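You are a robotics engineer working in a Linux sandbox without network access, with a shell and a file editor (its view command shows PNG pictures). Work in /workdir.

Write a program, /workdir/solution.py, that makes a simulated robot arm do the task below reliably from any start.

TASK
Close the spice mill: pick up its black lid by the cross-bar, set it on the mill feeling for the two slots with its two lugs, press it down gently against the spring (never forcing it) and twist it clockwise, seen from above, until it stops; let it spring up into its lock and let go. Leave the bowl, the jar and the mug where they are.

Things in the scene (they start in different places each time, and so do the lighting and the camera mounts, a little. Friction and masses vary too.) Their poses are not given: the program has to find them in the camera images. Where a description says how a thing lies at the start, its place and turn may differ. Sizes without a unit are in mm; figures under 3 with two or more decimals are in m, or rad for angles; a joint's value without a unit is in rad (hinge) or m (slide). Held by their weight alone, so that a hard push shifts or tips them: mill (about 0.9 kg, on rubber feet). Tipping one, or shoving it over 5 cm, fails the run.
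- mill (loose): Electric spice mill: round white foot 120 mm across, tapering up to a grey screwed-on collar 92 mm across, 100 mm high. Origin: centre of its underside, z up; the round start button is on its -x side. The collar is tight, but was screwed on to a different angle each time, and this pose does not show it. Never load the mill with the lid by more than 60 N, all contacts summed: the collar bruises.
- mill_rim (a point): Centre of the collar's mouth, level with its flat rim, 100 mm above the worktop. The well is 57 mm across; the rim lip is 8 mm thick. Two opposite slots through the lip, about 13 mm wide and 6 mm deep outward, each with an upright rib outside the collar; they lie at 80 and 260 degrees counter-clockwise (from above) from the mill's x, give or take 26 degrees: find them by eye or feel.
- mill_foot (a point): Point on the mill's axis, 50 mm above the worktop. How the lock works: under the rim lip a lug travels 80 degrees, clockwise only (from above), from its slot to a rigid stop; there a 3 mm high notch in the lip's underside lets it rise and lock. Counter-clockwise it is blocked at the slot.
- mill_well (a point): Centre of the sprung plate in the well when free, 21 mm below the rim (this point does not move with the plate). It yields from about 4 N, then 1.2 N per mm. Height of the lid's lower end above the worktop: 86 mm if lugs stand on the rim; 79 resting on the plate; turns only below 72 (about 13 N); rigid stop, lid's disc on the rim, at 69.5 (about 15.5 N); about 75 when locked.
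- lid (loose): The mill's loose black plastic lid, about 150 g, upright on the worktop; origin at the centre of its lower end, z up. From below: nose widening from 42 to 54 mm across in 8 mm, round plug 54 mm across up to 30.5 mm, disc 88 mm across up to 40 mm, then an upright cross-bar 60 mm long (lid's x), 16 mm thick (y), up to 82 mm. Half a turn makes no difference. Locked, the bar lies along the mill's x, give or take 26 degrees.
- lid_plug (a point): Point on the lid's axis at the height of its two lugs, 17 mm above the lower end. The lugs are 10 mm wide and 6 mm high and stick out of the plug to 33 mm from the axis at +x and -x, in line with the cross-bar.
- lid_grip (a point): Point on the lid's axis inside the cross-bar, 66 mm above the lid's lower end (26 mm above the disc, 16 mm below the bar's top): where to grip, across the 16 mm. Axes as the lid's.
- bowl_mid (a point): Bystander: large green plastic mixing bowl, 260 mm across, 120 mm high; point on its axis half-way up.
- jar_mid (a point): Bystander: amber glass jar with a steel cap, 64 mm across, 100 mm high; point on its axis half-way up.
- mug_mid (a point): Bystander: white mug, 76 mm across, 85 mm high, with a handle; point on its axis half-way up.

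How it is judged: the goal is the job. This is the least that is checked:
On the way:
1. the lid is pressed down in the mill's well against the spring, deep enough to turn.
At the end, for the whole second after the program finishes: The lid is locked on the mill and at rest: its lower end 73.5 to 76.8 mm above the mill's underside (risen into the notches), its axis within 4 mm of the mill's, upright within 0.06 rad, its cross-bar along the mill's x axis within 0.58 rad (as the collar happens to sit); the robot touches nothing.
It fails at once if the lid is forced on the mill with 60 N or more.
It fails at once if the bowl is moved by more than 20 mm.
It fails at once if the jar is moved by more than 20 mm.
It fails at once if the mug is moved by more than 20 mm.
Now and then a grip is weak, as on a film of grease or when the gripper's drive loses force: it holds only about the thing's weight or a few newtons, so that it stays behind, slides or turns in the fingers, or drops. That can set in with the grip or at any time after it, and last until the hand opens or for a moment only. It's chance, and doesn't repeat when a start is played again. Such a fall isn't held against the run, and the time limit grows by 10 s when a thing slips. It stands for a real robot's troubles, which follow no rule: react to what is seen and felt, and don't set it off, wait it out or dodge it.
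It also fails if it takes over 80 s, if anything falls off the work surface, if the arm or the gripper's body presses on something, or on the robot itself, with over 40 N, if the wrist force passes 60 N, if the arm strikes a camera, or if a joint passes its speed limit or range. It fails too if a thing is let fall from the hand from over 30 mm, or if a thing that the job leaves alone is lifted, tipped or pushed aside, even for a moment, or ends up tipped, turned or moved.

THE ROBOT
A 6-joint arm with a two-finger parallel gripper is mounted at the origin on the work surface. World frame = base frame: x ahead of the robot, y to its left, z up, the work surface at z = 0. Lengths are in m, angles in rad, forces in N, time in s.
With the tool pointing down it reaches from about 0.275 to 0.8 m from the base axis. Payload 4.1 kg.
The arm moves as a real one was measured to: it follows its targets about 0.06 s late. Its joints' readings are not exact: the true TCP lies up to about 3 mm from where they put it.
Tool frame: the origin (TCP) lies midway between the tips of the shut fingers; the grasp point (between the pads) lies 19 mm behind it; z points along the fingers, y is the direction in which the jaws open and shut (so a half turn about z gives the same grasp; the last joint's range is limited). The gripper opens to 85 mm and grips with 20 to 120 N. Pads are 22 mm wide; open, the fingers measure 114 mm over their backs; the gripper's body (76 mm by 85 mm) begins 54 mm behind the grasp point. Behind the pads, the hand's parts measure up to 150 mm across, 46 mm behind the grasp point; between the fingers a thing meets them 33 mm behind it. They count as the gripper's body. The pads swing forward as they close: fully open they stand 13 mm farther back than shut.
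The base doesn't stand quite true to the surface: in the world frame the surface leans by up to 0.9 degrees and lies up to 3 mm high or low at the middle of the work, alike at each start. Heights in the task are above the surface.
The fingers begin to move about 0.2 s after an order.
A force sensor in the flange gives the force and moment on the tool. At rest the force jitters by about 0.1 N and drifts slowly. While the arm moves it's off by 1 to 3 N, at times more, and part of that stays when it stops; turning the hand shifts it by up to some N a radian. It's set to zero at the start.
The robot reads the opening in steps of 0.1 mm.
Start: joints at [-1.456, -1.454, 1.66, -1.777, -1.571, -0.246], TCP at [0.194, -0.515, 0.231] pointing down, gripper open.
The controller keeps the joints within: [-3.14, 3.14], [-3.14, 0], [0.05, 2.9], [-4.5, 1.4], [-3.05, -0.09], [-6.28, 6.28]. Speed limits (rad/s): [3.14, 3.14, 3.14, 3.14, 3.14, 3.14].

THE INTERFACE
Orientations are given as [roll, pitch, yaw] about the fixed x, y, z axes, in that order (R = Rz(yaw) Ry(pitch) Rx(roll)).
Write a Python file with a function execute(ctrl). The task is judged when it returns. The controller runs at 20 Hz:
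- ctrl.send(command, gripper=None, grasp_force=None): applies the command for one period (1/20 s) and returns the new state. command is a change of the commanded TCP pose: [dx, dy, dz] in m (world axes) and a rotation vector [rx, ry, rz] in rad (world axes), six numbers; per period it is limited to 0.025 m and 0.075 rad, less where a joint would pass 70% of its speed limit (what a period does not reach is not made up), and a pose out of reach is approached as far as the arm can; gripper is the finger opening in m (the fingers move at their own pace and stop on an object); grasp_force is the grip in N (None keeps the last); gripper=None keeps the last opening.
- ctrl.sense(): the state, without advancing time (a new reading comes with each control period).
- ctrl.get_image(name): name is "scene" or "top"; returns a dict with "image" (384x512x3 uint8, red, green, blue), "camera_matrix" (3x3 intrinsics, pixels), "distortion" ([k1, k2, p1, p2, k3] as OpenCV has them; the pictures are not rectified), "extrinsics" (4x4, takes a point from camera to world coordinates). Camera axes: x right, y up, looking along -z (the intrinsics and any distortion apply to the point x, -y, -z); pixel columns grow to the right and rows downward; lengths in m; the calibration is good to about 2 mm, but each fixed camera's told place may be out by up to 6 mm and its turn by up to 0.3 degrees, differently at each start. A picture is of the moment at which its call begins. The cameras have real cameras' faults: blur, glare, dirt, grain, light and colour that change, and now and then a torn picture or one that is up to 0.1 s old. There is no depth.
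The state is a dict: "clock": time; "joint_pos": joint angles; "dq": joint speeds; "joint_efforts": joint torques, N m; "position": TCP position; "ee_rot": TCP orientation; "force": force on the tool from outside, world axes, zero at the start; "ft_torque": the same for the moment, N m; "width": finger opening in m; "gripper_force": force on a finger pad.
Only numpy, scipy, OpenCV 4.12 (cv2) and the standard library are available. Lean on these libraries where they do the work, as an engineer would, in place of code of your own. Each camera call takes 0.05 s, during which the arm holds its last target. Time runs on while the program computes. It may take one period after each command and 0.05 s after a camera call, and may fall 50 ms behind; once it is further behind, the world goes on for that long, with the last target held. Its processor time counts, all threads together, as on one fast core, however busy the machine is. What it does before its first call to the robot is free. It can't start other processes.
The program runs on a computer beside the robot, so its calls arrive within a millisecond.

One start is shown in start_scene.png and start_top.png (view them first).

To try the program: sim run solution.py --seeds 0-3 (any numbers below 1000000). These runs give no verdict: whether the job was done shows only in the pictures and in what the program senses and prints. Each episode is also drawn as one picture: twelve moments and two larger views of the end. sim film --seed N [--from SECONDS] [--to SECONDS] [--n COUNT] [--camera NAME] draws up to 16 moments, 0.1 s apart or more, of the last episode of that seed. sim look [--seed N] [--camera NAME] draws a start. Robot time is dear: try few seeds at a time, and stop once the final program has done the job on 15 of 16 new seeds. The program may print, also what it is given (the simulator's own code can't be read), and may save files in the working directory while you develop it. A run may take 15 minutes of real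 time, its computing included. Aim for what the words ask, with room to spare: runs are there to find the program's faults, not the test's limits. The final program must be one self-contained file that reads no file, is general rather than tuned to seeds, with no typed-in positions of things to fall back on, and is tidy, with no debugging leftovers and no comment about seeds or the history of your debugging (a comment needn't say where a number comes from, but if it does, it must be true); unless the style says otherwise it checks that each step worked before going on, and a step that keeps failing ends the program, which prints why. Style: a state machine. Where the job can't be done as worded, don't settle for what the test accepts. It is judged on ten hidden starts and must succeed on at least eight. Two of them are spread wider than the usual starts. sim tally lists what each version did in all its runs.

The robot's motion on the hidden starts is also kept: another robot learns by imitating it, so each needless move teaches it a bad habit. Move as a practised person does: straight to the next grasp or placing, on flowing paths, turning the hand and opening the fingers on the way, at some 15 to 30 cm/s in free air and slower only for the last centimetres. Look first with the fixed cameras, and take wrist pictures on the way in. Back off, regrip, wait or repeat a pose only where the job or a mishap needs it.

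View /workdir/start_scene.png

View /workdir/start_top.png

```bash
cd /workdir; ls -la; sim --help; sim run --help; sim look --help; sim film --help; nproc; python3 -c "import cv2,scipy,numpy;print(cv2.__version__,scipy.__version__,numpy.__version__)"; python3 -c "import matplotlib"
```

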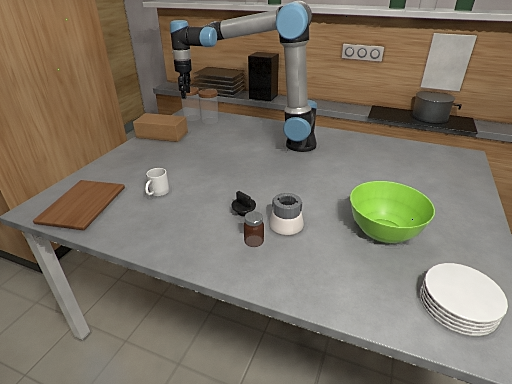

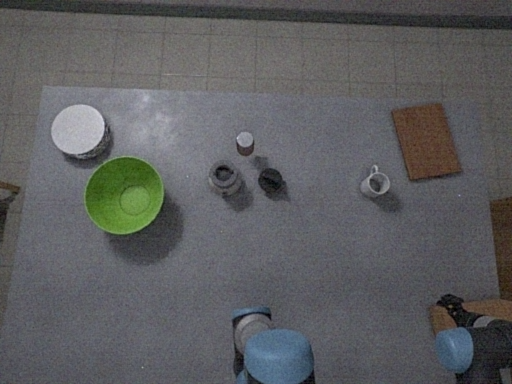

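```text
total 580
drwxr-xr-x  3 agent agent   4096 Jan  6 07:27 .
drwxr-xr-x 23 root  root    4096 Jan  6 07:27 ..
drwxr-xr-x  2 agent agent   4096 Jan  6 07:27 pics
-rw-r--r--  1 agent agent 279415 Jan  1  1970 start_scene.png
-rw-r--r--  1 agent agent 297414 Jan  1  1970 start_top.png
usage: sim [-h] {run,look,film,tally} ...

positional arguments:
  {run,look,film,tally}

options:
  -h, --help            show this help message and exit
usage: sim run [-h] [--seeds SEEDS] [--film] program

positional arguments:
  program

options:
  -h, --help     show this help message and exit
  --seeds SEEDS
  --film
usage: sim look [-h] [--seed SEED] [--camera CAMERA]

options:
  -h, --help       show this help message and exit
  --seed SEED
  --camera CAMERA
usage: sim film [-h] [--seed SEED] [--from START] [--to STOP] [--n N]
                [--camera CAMERA]

options:
  -h, --help       show this help message and exit
  --seed SEED
  --from START
  --to STOP
  --n N
  --camera CAMERA
4
4.12.0 1.16.1 2.3.5
Traceback (most recent call last):
  File "<string>", line 1, in <module>
    import matplotlib
ModuleNotFoundError: No module named 'matplotlib'
```

```bash
cd /workdir; mkdir -p data; cat > cap.py <<'E'
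import numpy as np, pickle, os, time
def execute(ctrl):
    out={'state':ctrl.sense(),'scene':[],'top':[]}
    for i in range(6):
        for n in ('scene','top'):
            out[n].append(ctrl.get_image(n))
    k=len([f for f in os.listdir('data') if f.startswith('cap')])
    pickle.dump(out,open('data/cap_%d.pkl'%time.time_ns(),'wb'))
    np.set_printoptions(precision=4,suppress=True)
    print(out['state'])
    for n in ('scene','top'):
        print({k:v for k,v in out[n][0].items() if k!='image'})
E
time sim run cap.py --seeds 0-1; ls data pics
```

```text
seed 0: ran (1.9 s)
  peaks (forces smoothed over 0.04 s; joint_speed as a share of its limit): {'wrist_N': 0.03, 'joint_speed': 0.0}
  printed:
    {'clock': 0.0, 'joint_pos': array([-1.4561, -1.4535,  1.66  , -1.7773, -1.5708, -0.2461]), 'dq': array([ 0.0012, -0.001 , -0.0031, -0.0012, -0.0031, -0.0002]), 'joint_efforts': array([ -0.1943, -27.3411, -22.7584,  -2.5431,  -0.0029,   0.002 ]), 'position': array([ 0.1942, -0.5146,  0.2313]), 'ee_rot': array([ 3.1416,  0.    , -1.21  ]), 'force': array([0., 0., 0.]), 'ft_torque': array([-0.    , -0.0004,  0.0003]), 'gripper_force': 0.0, 'width': 0.085426}
    {'camera_matrix': array([[345.6907,   0.    , 259.2227],
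           [  0.    , 345.2533, 191.7293],
           [  0.    ,   0.    ,   1.    ]]), 'distortion': array([-0.0562,  0.0644,  0.0006,  0.0008, -0.0208]), 'extrinsics': array([[-0.3414, -0.5197,  0.7832,  1.5233],
           [ 0.9397, -0.206 ,  0.2729,  0.3722],
           [ 0.0196,  0.8291,  0.5587,  0.7667],
           [ 0.    ,  0.    ,  0.    ,  1.    ]])}
    {'camera_matrix': array([[340.576,   0.   , 255.5  ],
           [  0.   , 340.576, 191.5  ],
           [  0.   ,   0.   ,   1.   ]]), 'distortion': array([-0.05,  0.06,  0.  ,  0.  ,  0.  ]), 'extrinsics': array([[-0.0254,  0.9778, -0.2079,  0.3402],
           [-0.9996, -0.0279, -0.0086,  0.0111],
           [-0.0142,  0.2076,  0.9781,  1.2055],
           [ 0.    ,  0.    ,  0.    ,  1.    ]])}
seed 1: ran (1.9 s)
  peaks (forces smoothed over 0.04 s; joint_speed as a share of its limit): {'wrist_N': 0.03, 'joint_speed': 0.0}
  printed:
    {'clock': 0.0, 'joint_pos': array([-1.4561, -1.4535,  1.66  , -1.7773, -1.5708, -0.2461]), 'dq': array([-0.0009,  0.0005, -0.0026, -0.    ,  0.0028,  0.0025]), 'joint_efforts': array([ -0.1933, -27.3476, -22.7559,  -2.5424,   0.0025,   0.0047]), 'position': array([ 0.1942, -0.5146,  0.2313]), 'ee_rot': array([ 3.1416, -0.    , -1.21  ]), 'force': array([0., 0., 0.]), 'ft_torque': array([0.0048, 0.0032, 0.0018]), 'gripper_force': 0.0, 'width': 0.085426}
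    {'camera_matrix': array([[345.6907,   0.    , 259.2227],
           [  0.    , 345.2533, 191.7293],
           [  0.    ,   0.    ,   1.    ]]), 'distortion': array([-0.0562,  0.0644,  0.0006,  0.0008, -0.0208]), 'extrinsics': array([[-0.315 , -0.5116,  0.7994,  1.526 ],
           [ 0.9489, -0.1873,  0.2541,  0.3513],
           [ 0.0198,  0.8386,  0.5444,  0.7281],
           [ 0.    ,  0.    ,  0.    ,  1.    ]])}
    {'camera_matrix': array([[340.576,   0.   , 255.5  ],
           [  0.   , 340.576, 191.5  ],
           [  0.   ,   0.   ,   1.   ]]), 'distortion': array([-0.05,  0.06,  0.  ,  0.  ,  0.  ]), 'extrinsics': array([[-0.04  ,  0.9756, -0.2157,  0.3227],
           [-0.999 , -0.0437, -0.0125,  0.0214],
           [-0.0216,  0.215 ,  0.9764,  1.2267],
           [ 0.    ,  0.    ,  0.    ,  1.    ]])}
2 run
data:
cap_1799220725509878168.pkl
cap_1799220726220209223.pkl

pics:

real	0m17.760s
user	0m0.057s
sys	0m0.008s
```

```bash
cd /workdir; cat > cap.py <<'E'
import numpy as np, pickle, os, time
def execute(ctrl):
    out={'state':ctrl.sense(),'scene':[],'top':[]}
    for i in range(4):
        for n in ('scene','top'):
            out[n].append(ctrl.get_image(n))
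    pickle.dump(out,open('data/cap_%d.pkl'%time.time_ns(),'wb'))
E
sim run cap.py --seeds 2-15 | tail -3; cd data; i=0; for f in $(ls cap_*); do mv $f s$i.pkl; i=$((i+1)); done; cd ..
cat > v.py <<'E'
import pickle,numpy as np,cv2
for n in ('scene','top'):
  for k in range(2):
    ims=[pickle.load(open(f'data/s{i}.pkl','rb'))[n][0]['image'][...,::-1] for i in range(8*k,8*k+8)]
    ims.append(ims[0]*0)
    cv2.imwrite(f'pics/{n}{k}.png',np.vstack([np.hstack(ims[3*r:3*r+3]) for r in range(3)]))
E
python3 v.py; ls pics; ls -la data
```

View /workdir/pics/scene0.png

View /workdir/pics/top0.png

View /workdir/pics/scene1.png

View /workdir/pics/top1.png

```text
seed 15: ran (1.7 s)
  peaks (forces smoothed over 0.04 s; joint_speed as a share of its limit): {'wrist_N': 0.03, 'joint_speed': 0.0}
14 run
scene0.png
scene1.png
top0.png
top1.png
total 78416
drwxr-xr-x 2 agent agent    4096 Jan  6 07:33 .
drwxr-xr-x 4 agent agent    4096 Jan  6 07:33 ..
-rw-r--r-- 1 agent agent 7083432 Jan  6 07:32 s0.pkl
-rw-r--r-- 1 agent agent 7083432 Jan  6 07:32 s1.pkl
-rw-r--r-- 1 agent agent 4722560 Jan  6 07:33 s10.pkl
-rw-r--r-- 1 agent agent 4722560 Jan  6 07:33 s11.pkl
-rw-r--r-- 1 agent agent 4722560 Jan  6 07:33 s12.pkl
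-rw-r--r-- 1 agent agent 4722560 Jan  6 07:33 s13.pkl
-rw-r--r-- 1 agent agent 4722560 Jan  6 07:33 s14.pkl
-rw-r--r-- 1 agent agent 4722560 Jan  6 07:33 s15.pkl
-rw-r--r-- 1 agent agent 4722560 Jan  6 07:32 s2.pkl
-rw-r--r-- 1 agent agent 4722560 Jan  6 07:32 s3.pkl
-rw-r--r-- 1 agent agent 4722560 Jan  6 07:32 s4.pkl
-rw-r--r-- 1 agent agent 4722560 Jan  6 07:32 s5.pkl
-rw-r--r-- 1 agent agent 4722560 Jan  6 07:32 s6.pkl
-rw-r--r-- 1 agent agent 4722560 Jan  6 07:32 s7.pkl
-rw-r--r-- 1 agent agent 4722560 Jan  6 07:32 s8.pkl
-rw-r--r-- 1 agent agent 4722560 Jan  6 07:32 s9.pkl
```

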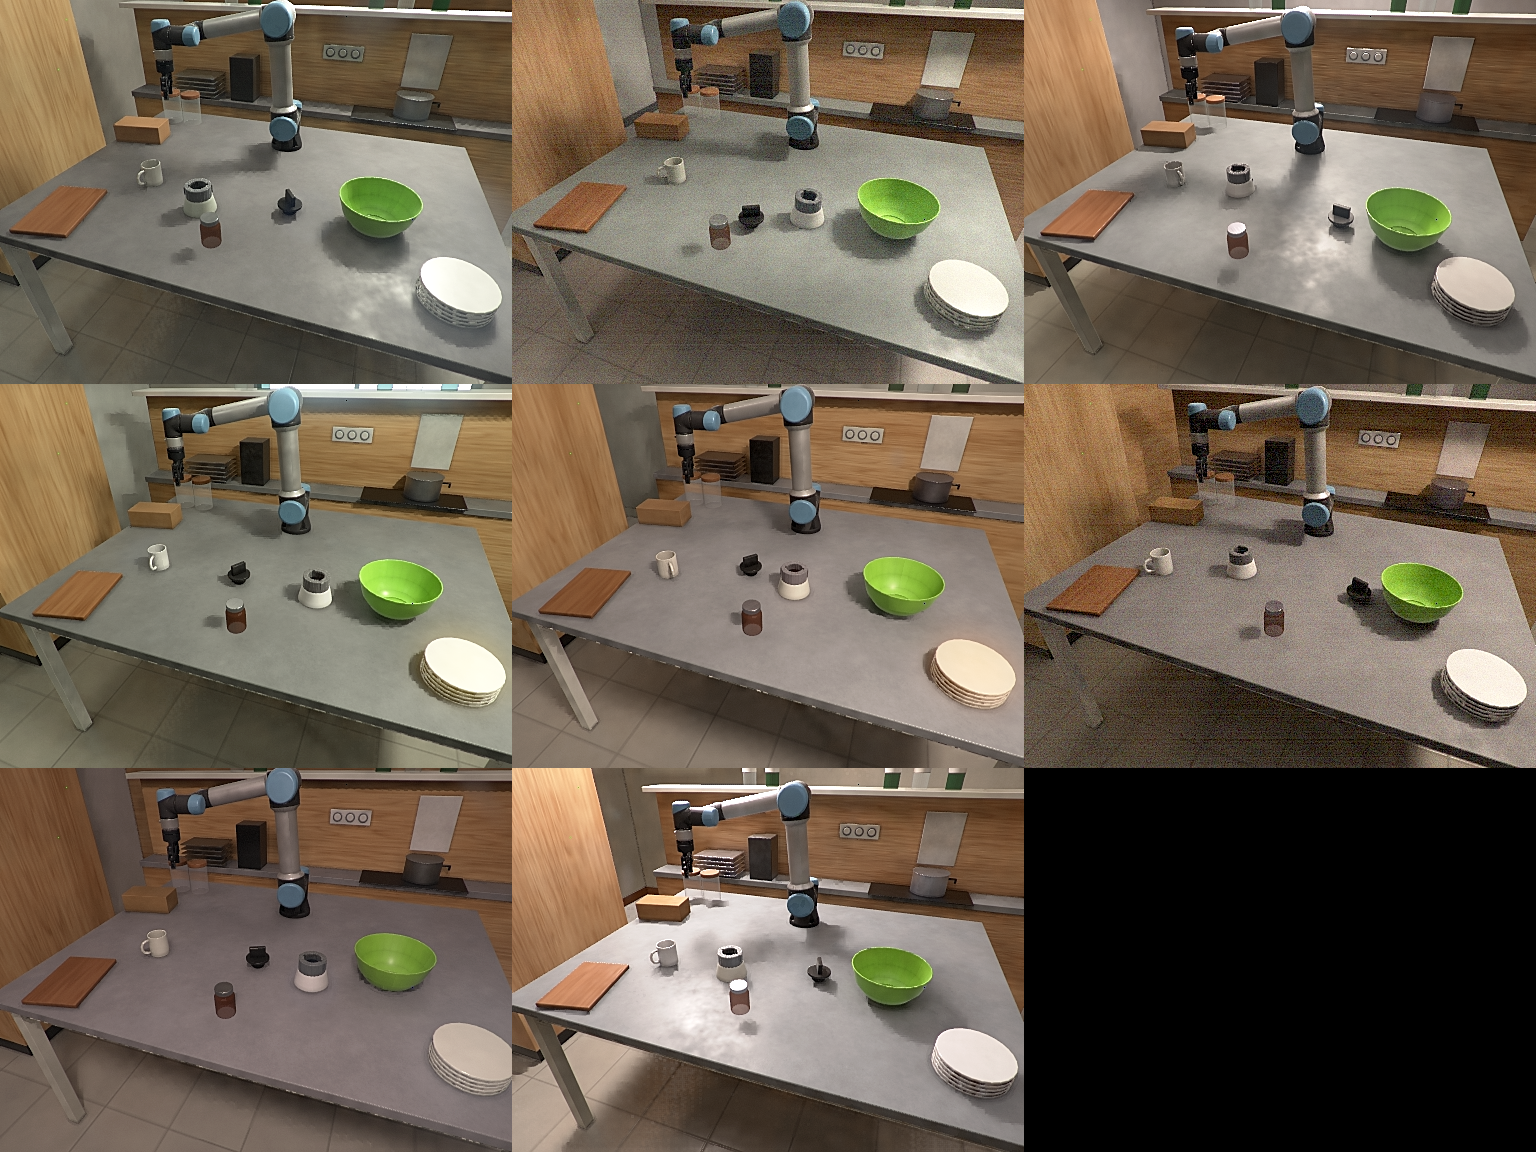

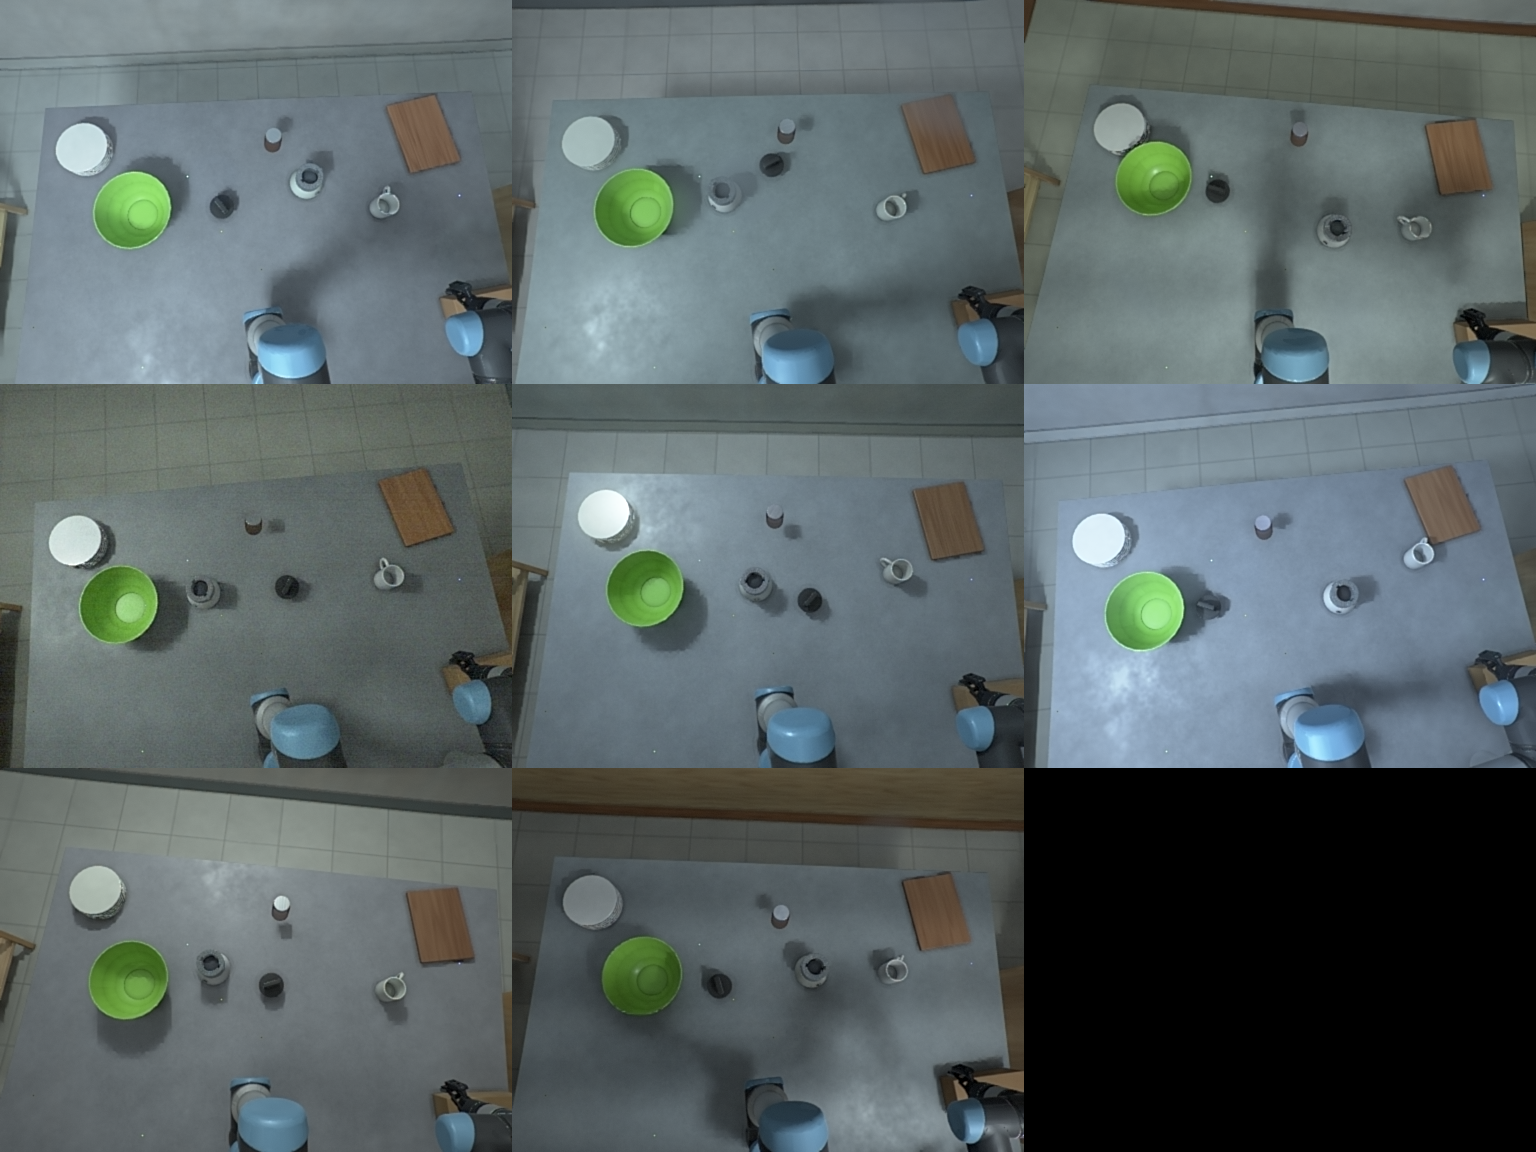

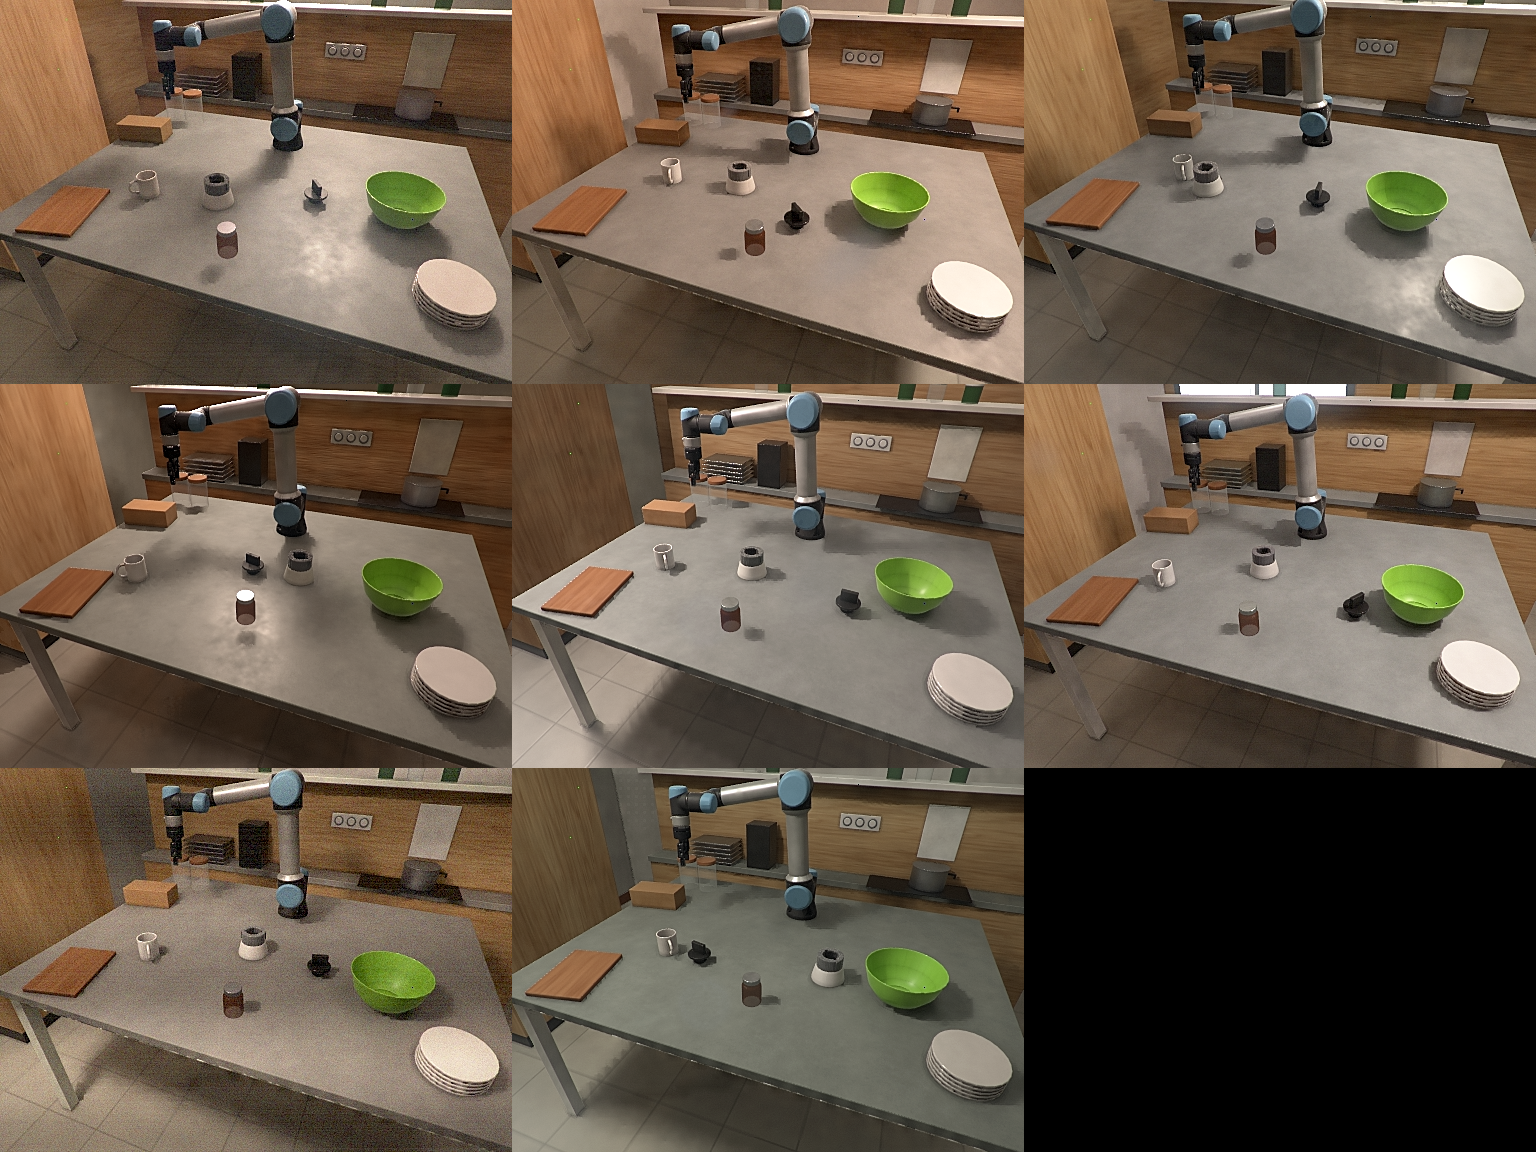

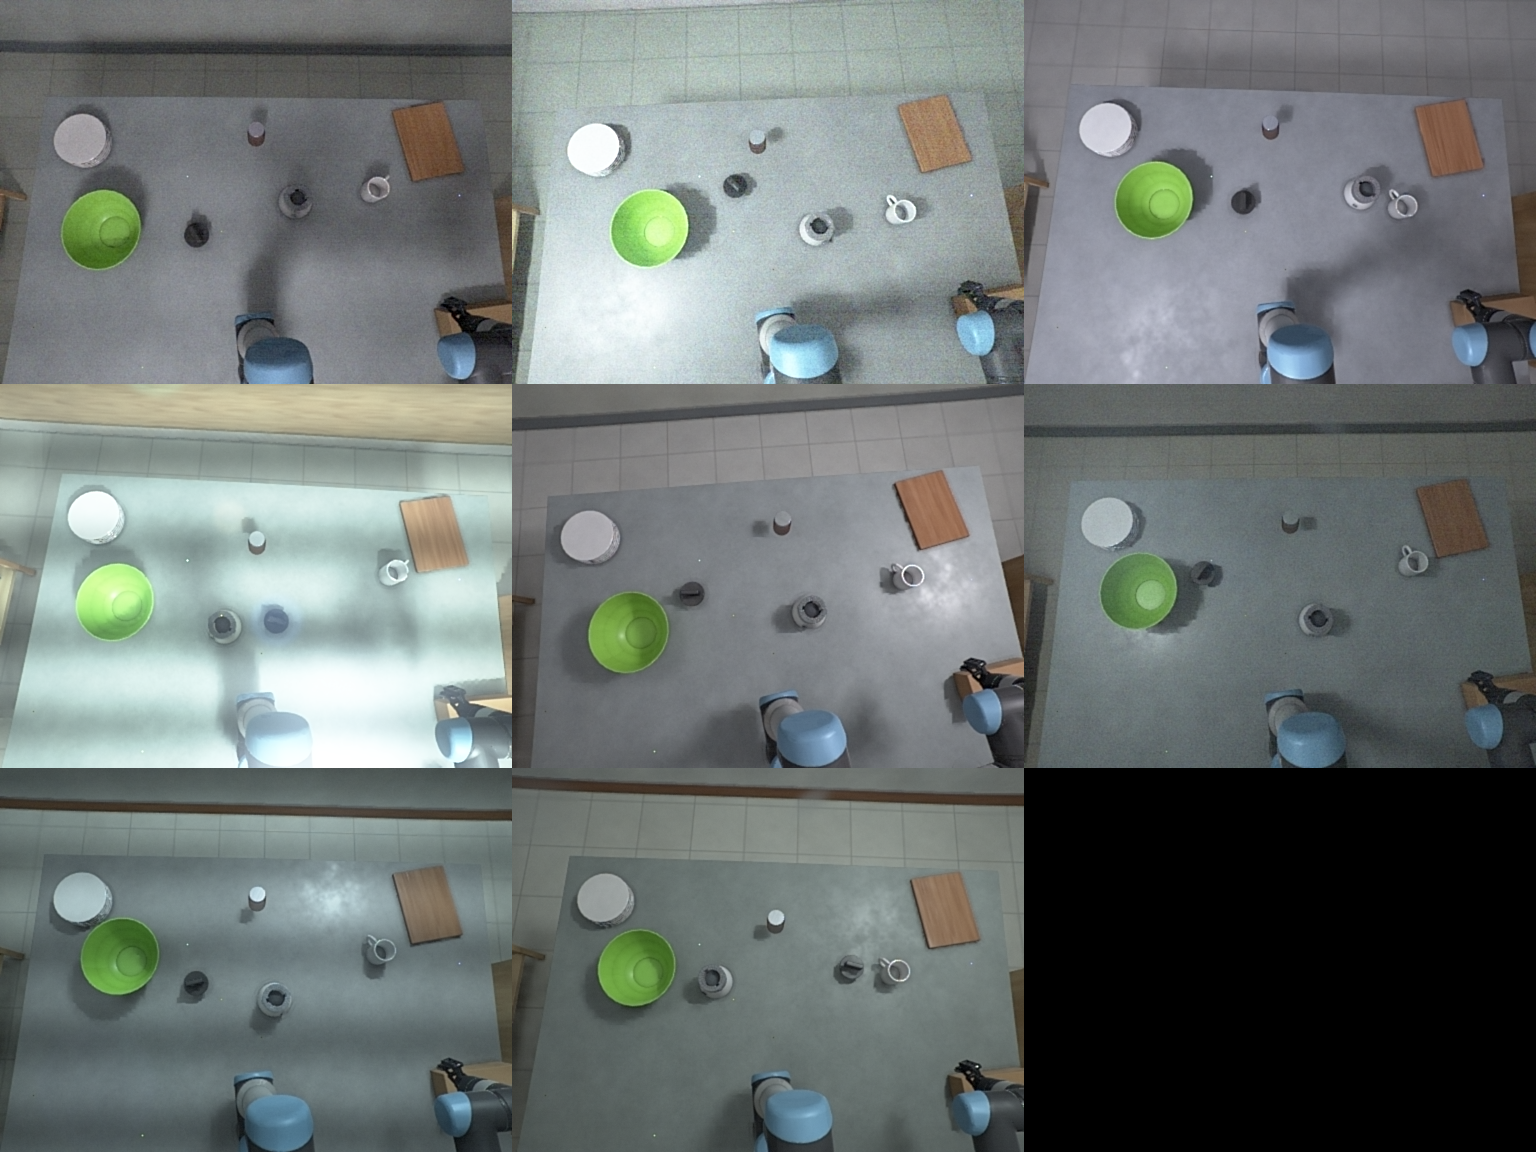

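```bash
cd /workdir; cat > common.py <<'E'
import pickle,numpy as np,cv2
# hand-read top pixel positions (lid, mill)
P=[((222,206),(308,178)),((771,165),(722,191)),((1217,189),(1336,228)),((287,587),(202,589)),((810,600),(757,582)),((1210,604),(1343,594)),((271,985),(212,964)),((719,985),(813,968)),
((197,233),(297,198)),((735,185),(818,227)),((1243,201),(1364,188)),((276,619),(223,624)),((691,594),(811,609)),((1203,573),(1317,616)),((196,984),(276,997)),((851,967),(713,978))]
P=[[(u%512,v%384) for u,v in p] for p in P]
def load(i): return pickle.load(open(f'data/s{i}.pkl','rb'))
def proj(c,X):
    T=np.linalg.inv(c['extrinsics']);p=(np.atleast_2d(X)@T[:3,:3].T+T[:3,3])*[1,-1,-1]
    return cv2.projectPoints(p,np.zeros(3),np.zeros(3),c['camera_matrix'],c['distortion'])[0][:,0]
def back(c,uv,z):
    x,y=cv2.undistortPoints(np.array([[uv]],float),c['camera_matrix'],c['distortion'])[0,0]
    d=c['extrinsics'][:3,:3]@[x,-y,-1];o=c['extrinsics'][:3,3];return o+d*(z-o[2])/d[2]
E
cat > v.py <<'E'
from common import *
for k,(nm,z) in enumerate((('lid',.04),('mill',.09))):
  t=[]
  for i in range(16):
    d=load(i);X=back(d['top'][0],P[i][k],z);print(nm,i,X.round(3));X[2]=.05
    for n in('top','scene'):
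        im=np.mean([f['image'] for f in d[n][:4]],0).astype('f4')
        u=proj(d[n][0],X)[0]
        c=cv2.getRectSubPix(im,(50,50),tuple(np.round(u)+.5));c=(c/np.percentile(c,99.5)).clip(0,1)**.7*255
        t.append(cv2.resize(c,None,fx=5,fy=5,interpolation=cv2.INTER_CUBIC)[...,::-1])
  t+= [t[0]*0]*4
  cv2.imwrite(f'pics/{nm}.png',np.vstack([np.hstack(t[6*r:6*r+6]) for r in range(6)]))
E
python3 v.py
```

View /workdir/pics/lid.png

View /workdir/pics/mill.png

```text
lid 0 [0.538 0.157 0.04 ]
lid 1 [0.684 0.007 0.04 ]
lid 2 [0.578 0.266 0.04 ]
lid 3 [ 0.538 -0.084  0.04 ]
lid 4 [ 0.483 -0.103  0.04 ]
lid 5 [0.504 0.276 0.04 ]
lid 6 [ 0.5   -0.016  0.04 ]
lid 7 [0.491 0.181 0.04 ]
lid 8 [0.442 0.221 0.04 ]
lid 9 [0.627 0.145 0.04 ]
lid 10 [0.527 0.147 0.04 ]
lid 11 [ 0.431 -0.037  0.04 ]
lid 12 [0.541 0.298 0.04 ]
lid 13 [0.595 0.31  0.04 ]
lid 14 [0.473 0.232 0.04 ]
lid 15 [ 0.556 -0.25   0.04 ]
mill 0 [ 0.613 -0.146  0.09 ]
mill 1 [0.583 0.174 0.09 ]
mill 2 [ 0.468 -0.16   0.09 ]
mill 3 [0.553 0.21  0.09 ]
mill 4 [0.535 0.082 0.09 ]
mill 5 [ 0.482 -0.179  0.09 ]
mill 6 [0.542 0.189 0.09 ]
mill 7 [ 0.551 -0.14   0.09 ]
mill 8 [ 0.56 -0.12  0.09]
mill 9 [ 0.456 -0.135  0.09 ]
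mill 10 [ 0.575 -0.272  0.09 ]
mill 11 [0.4   0.142 0.09 ]
mill 12 [ 0.449 -0.11   0.09 ]
mill 13 [ 0.433 -0.089  0.09 ]
mill 14 [ 0.431 -0.045  0.09 ]
mill 15 [0.491 0.23  0.09 ]
[ WARN:0@0.590] global loadsave.cpp:1063 imwrite_ Unsupported depth image for selected encoder is fallbacked to CV_8U.
```

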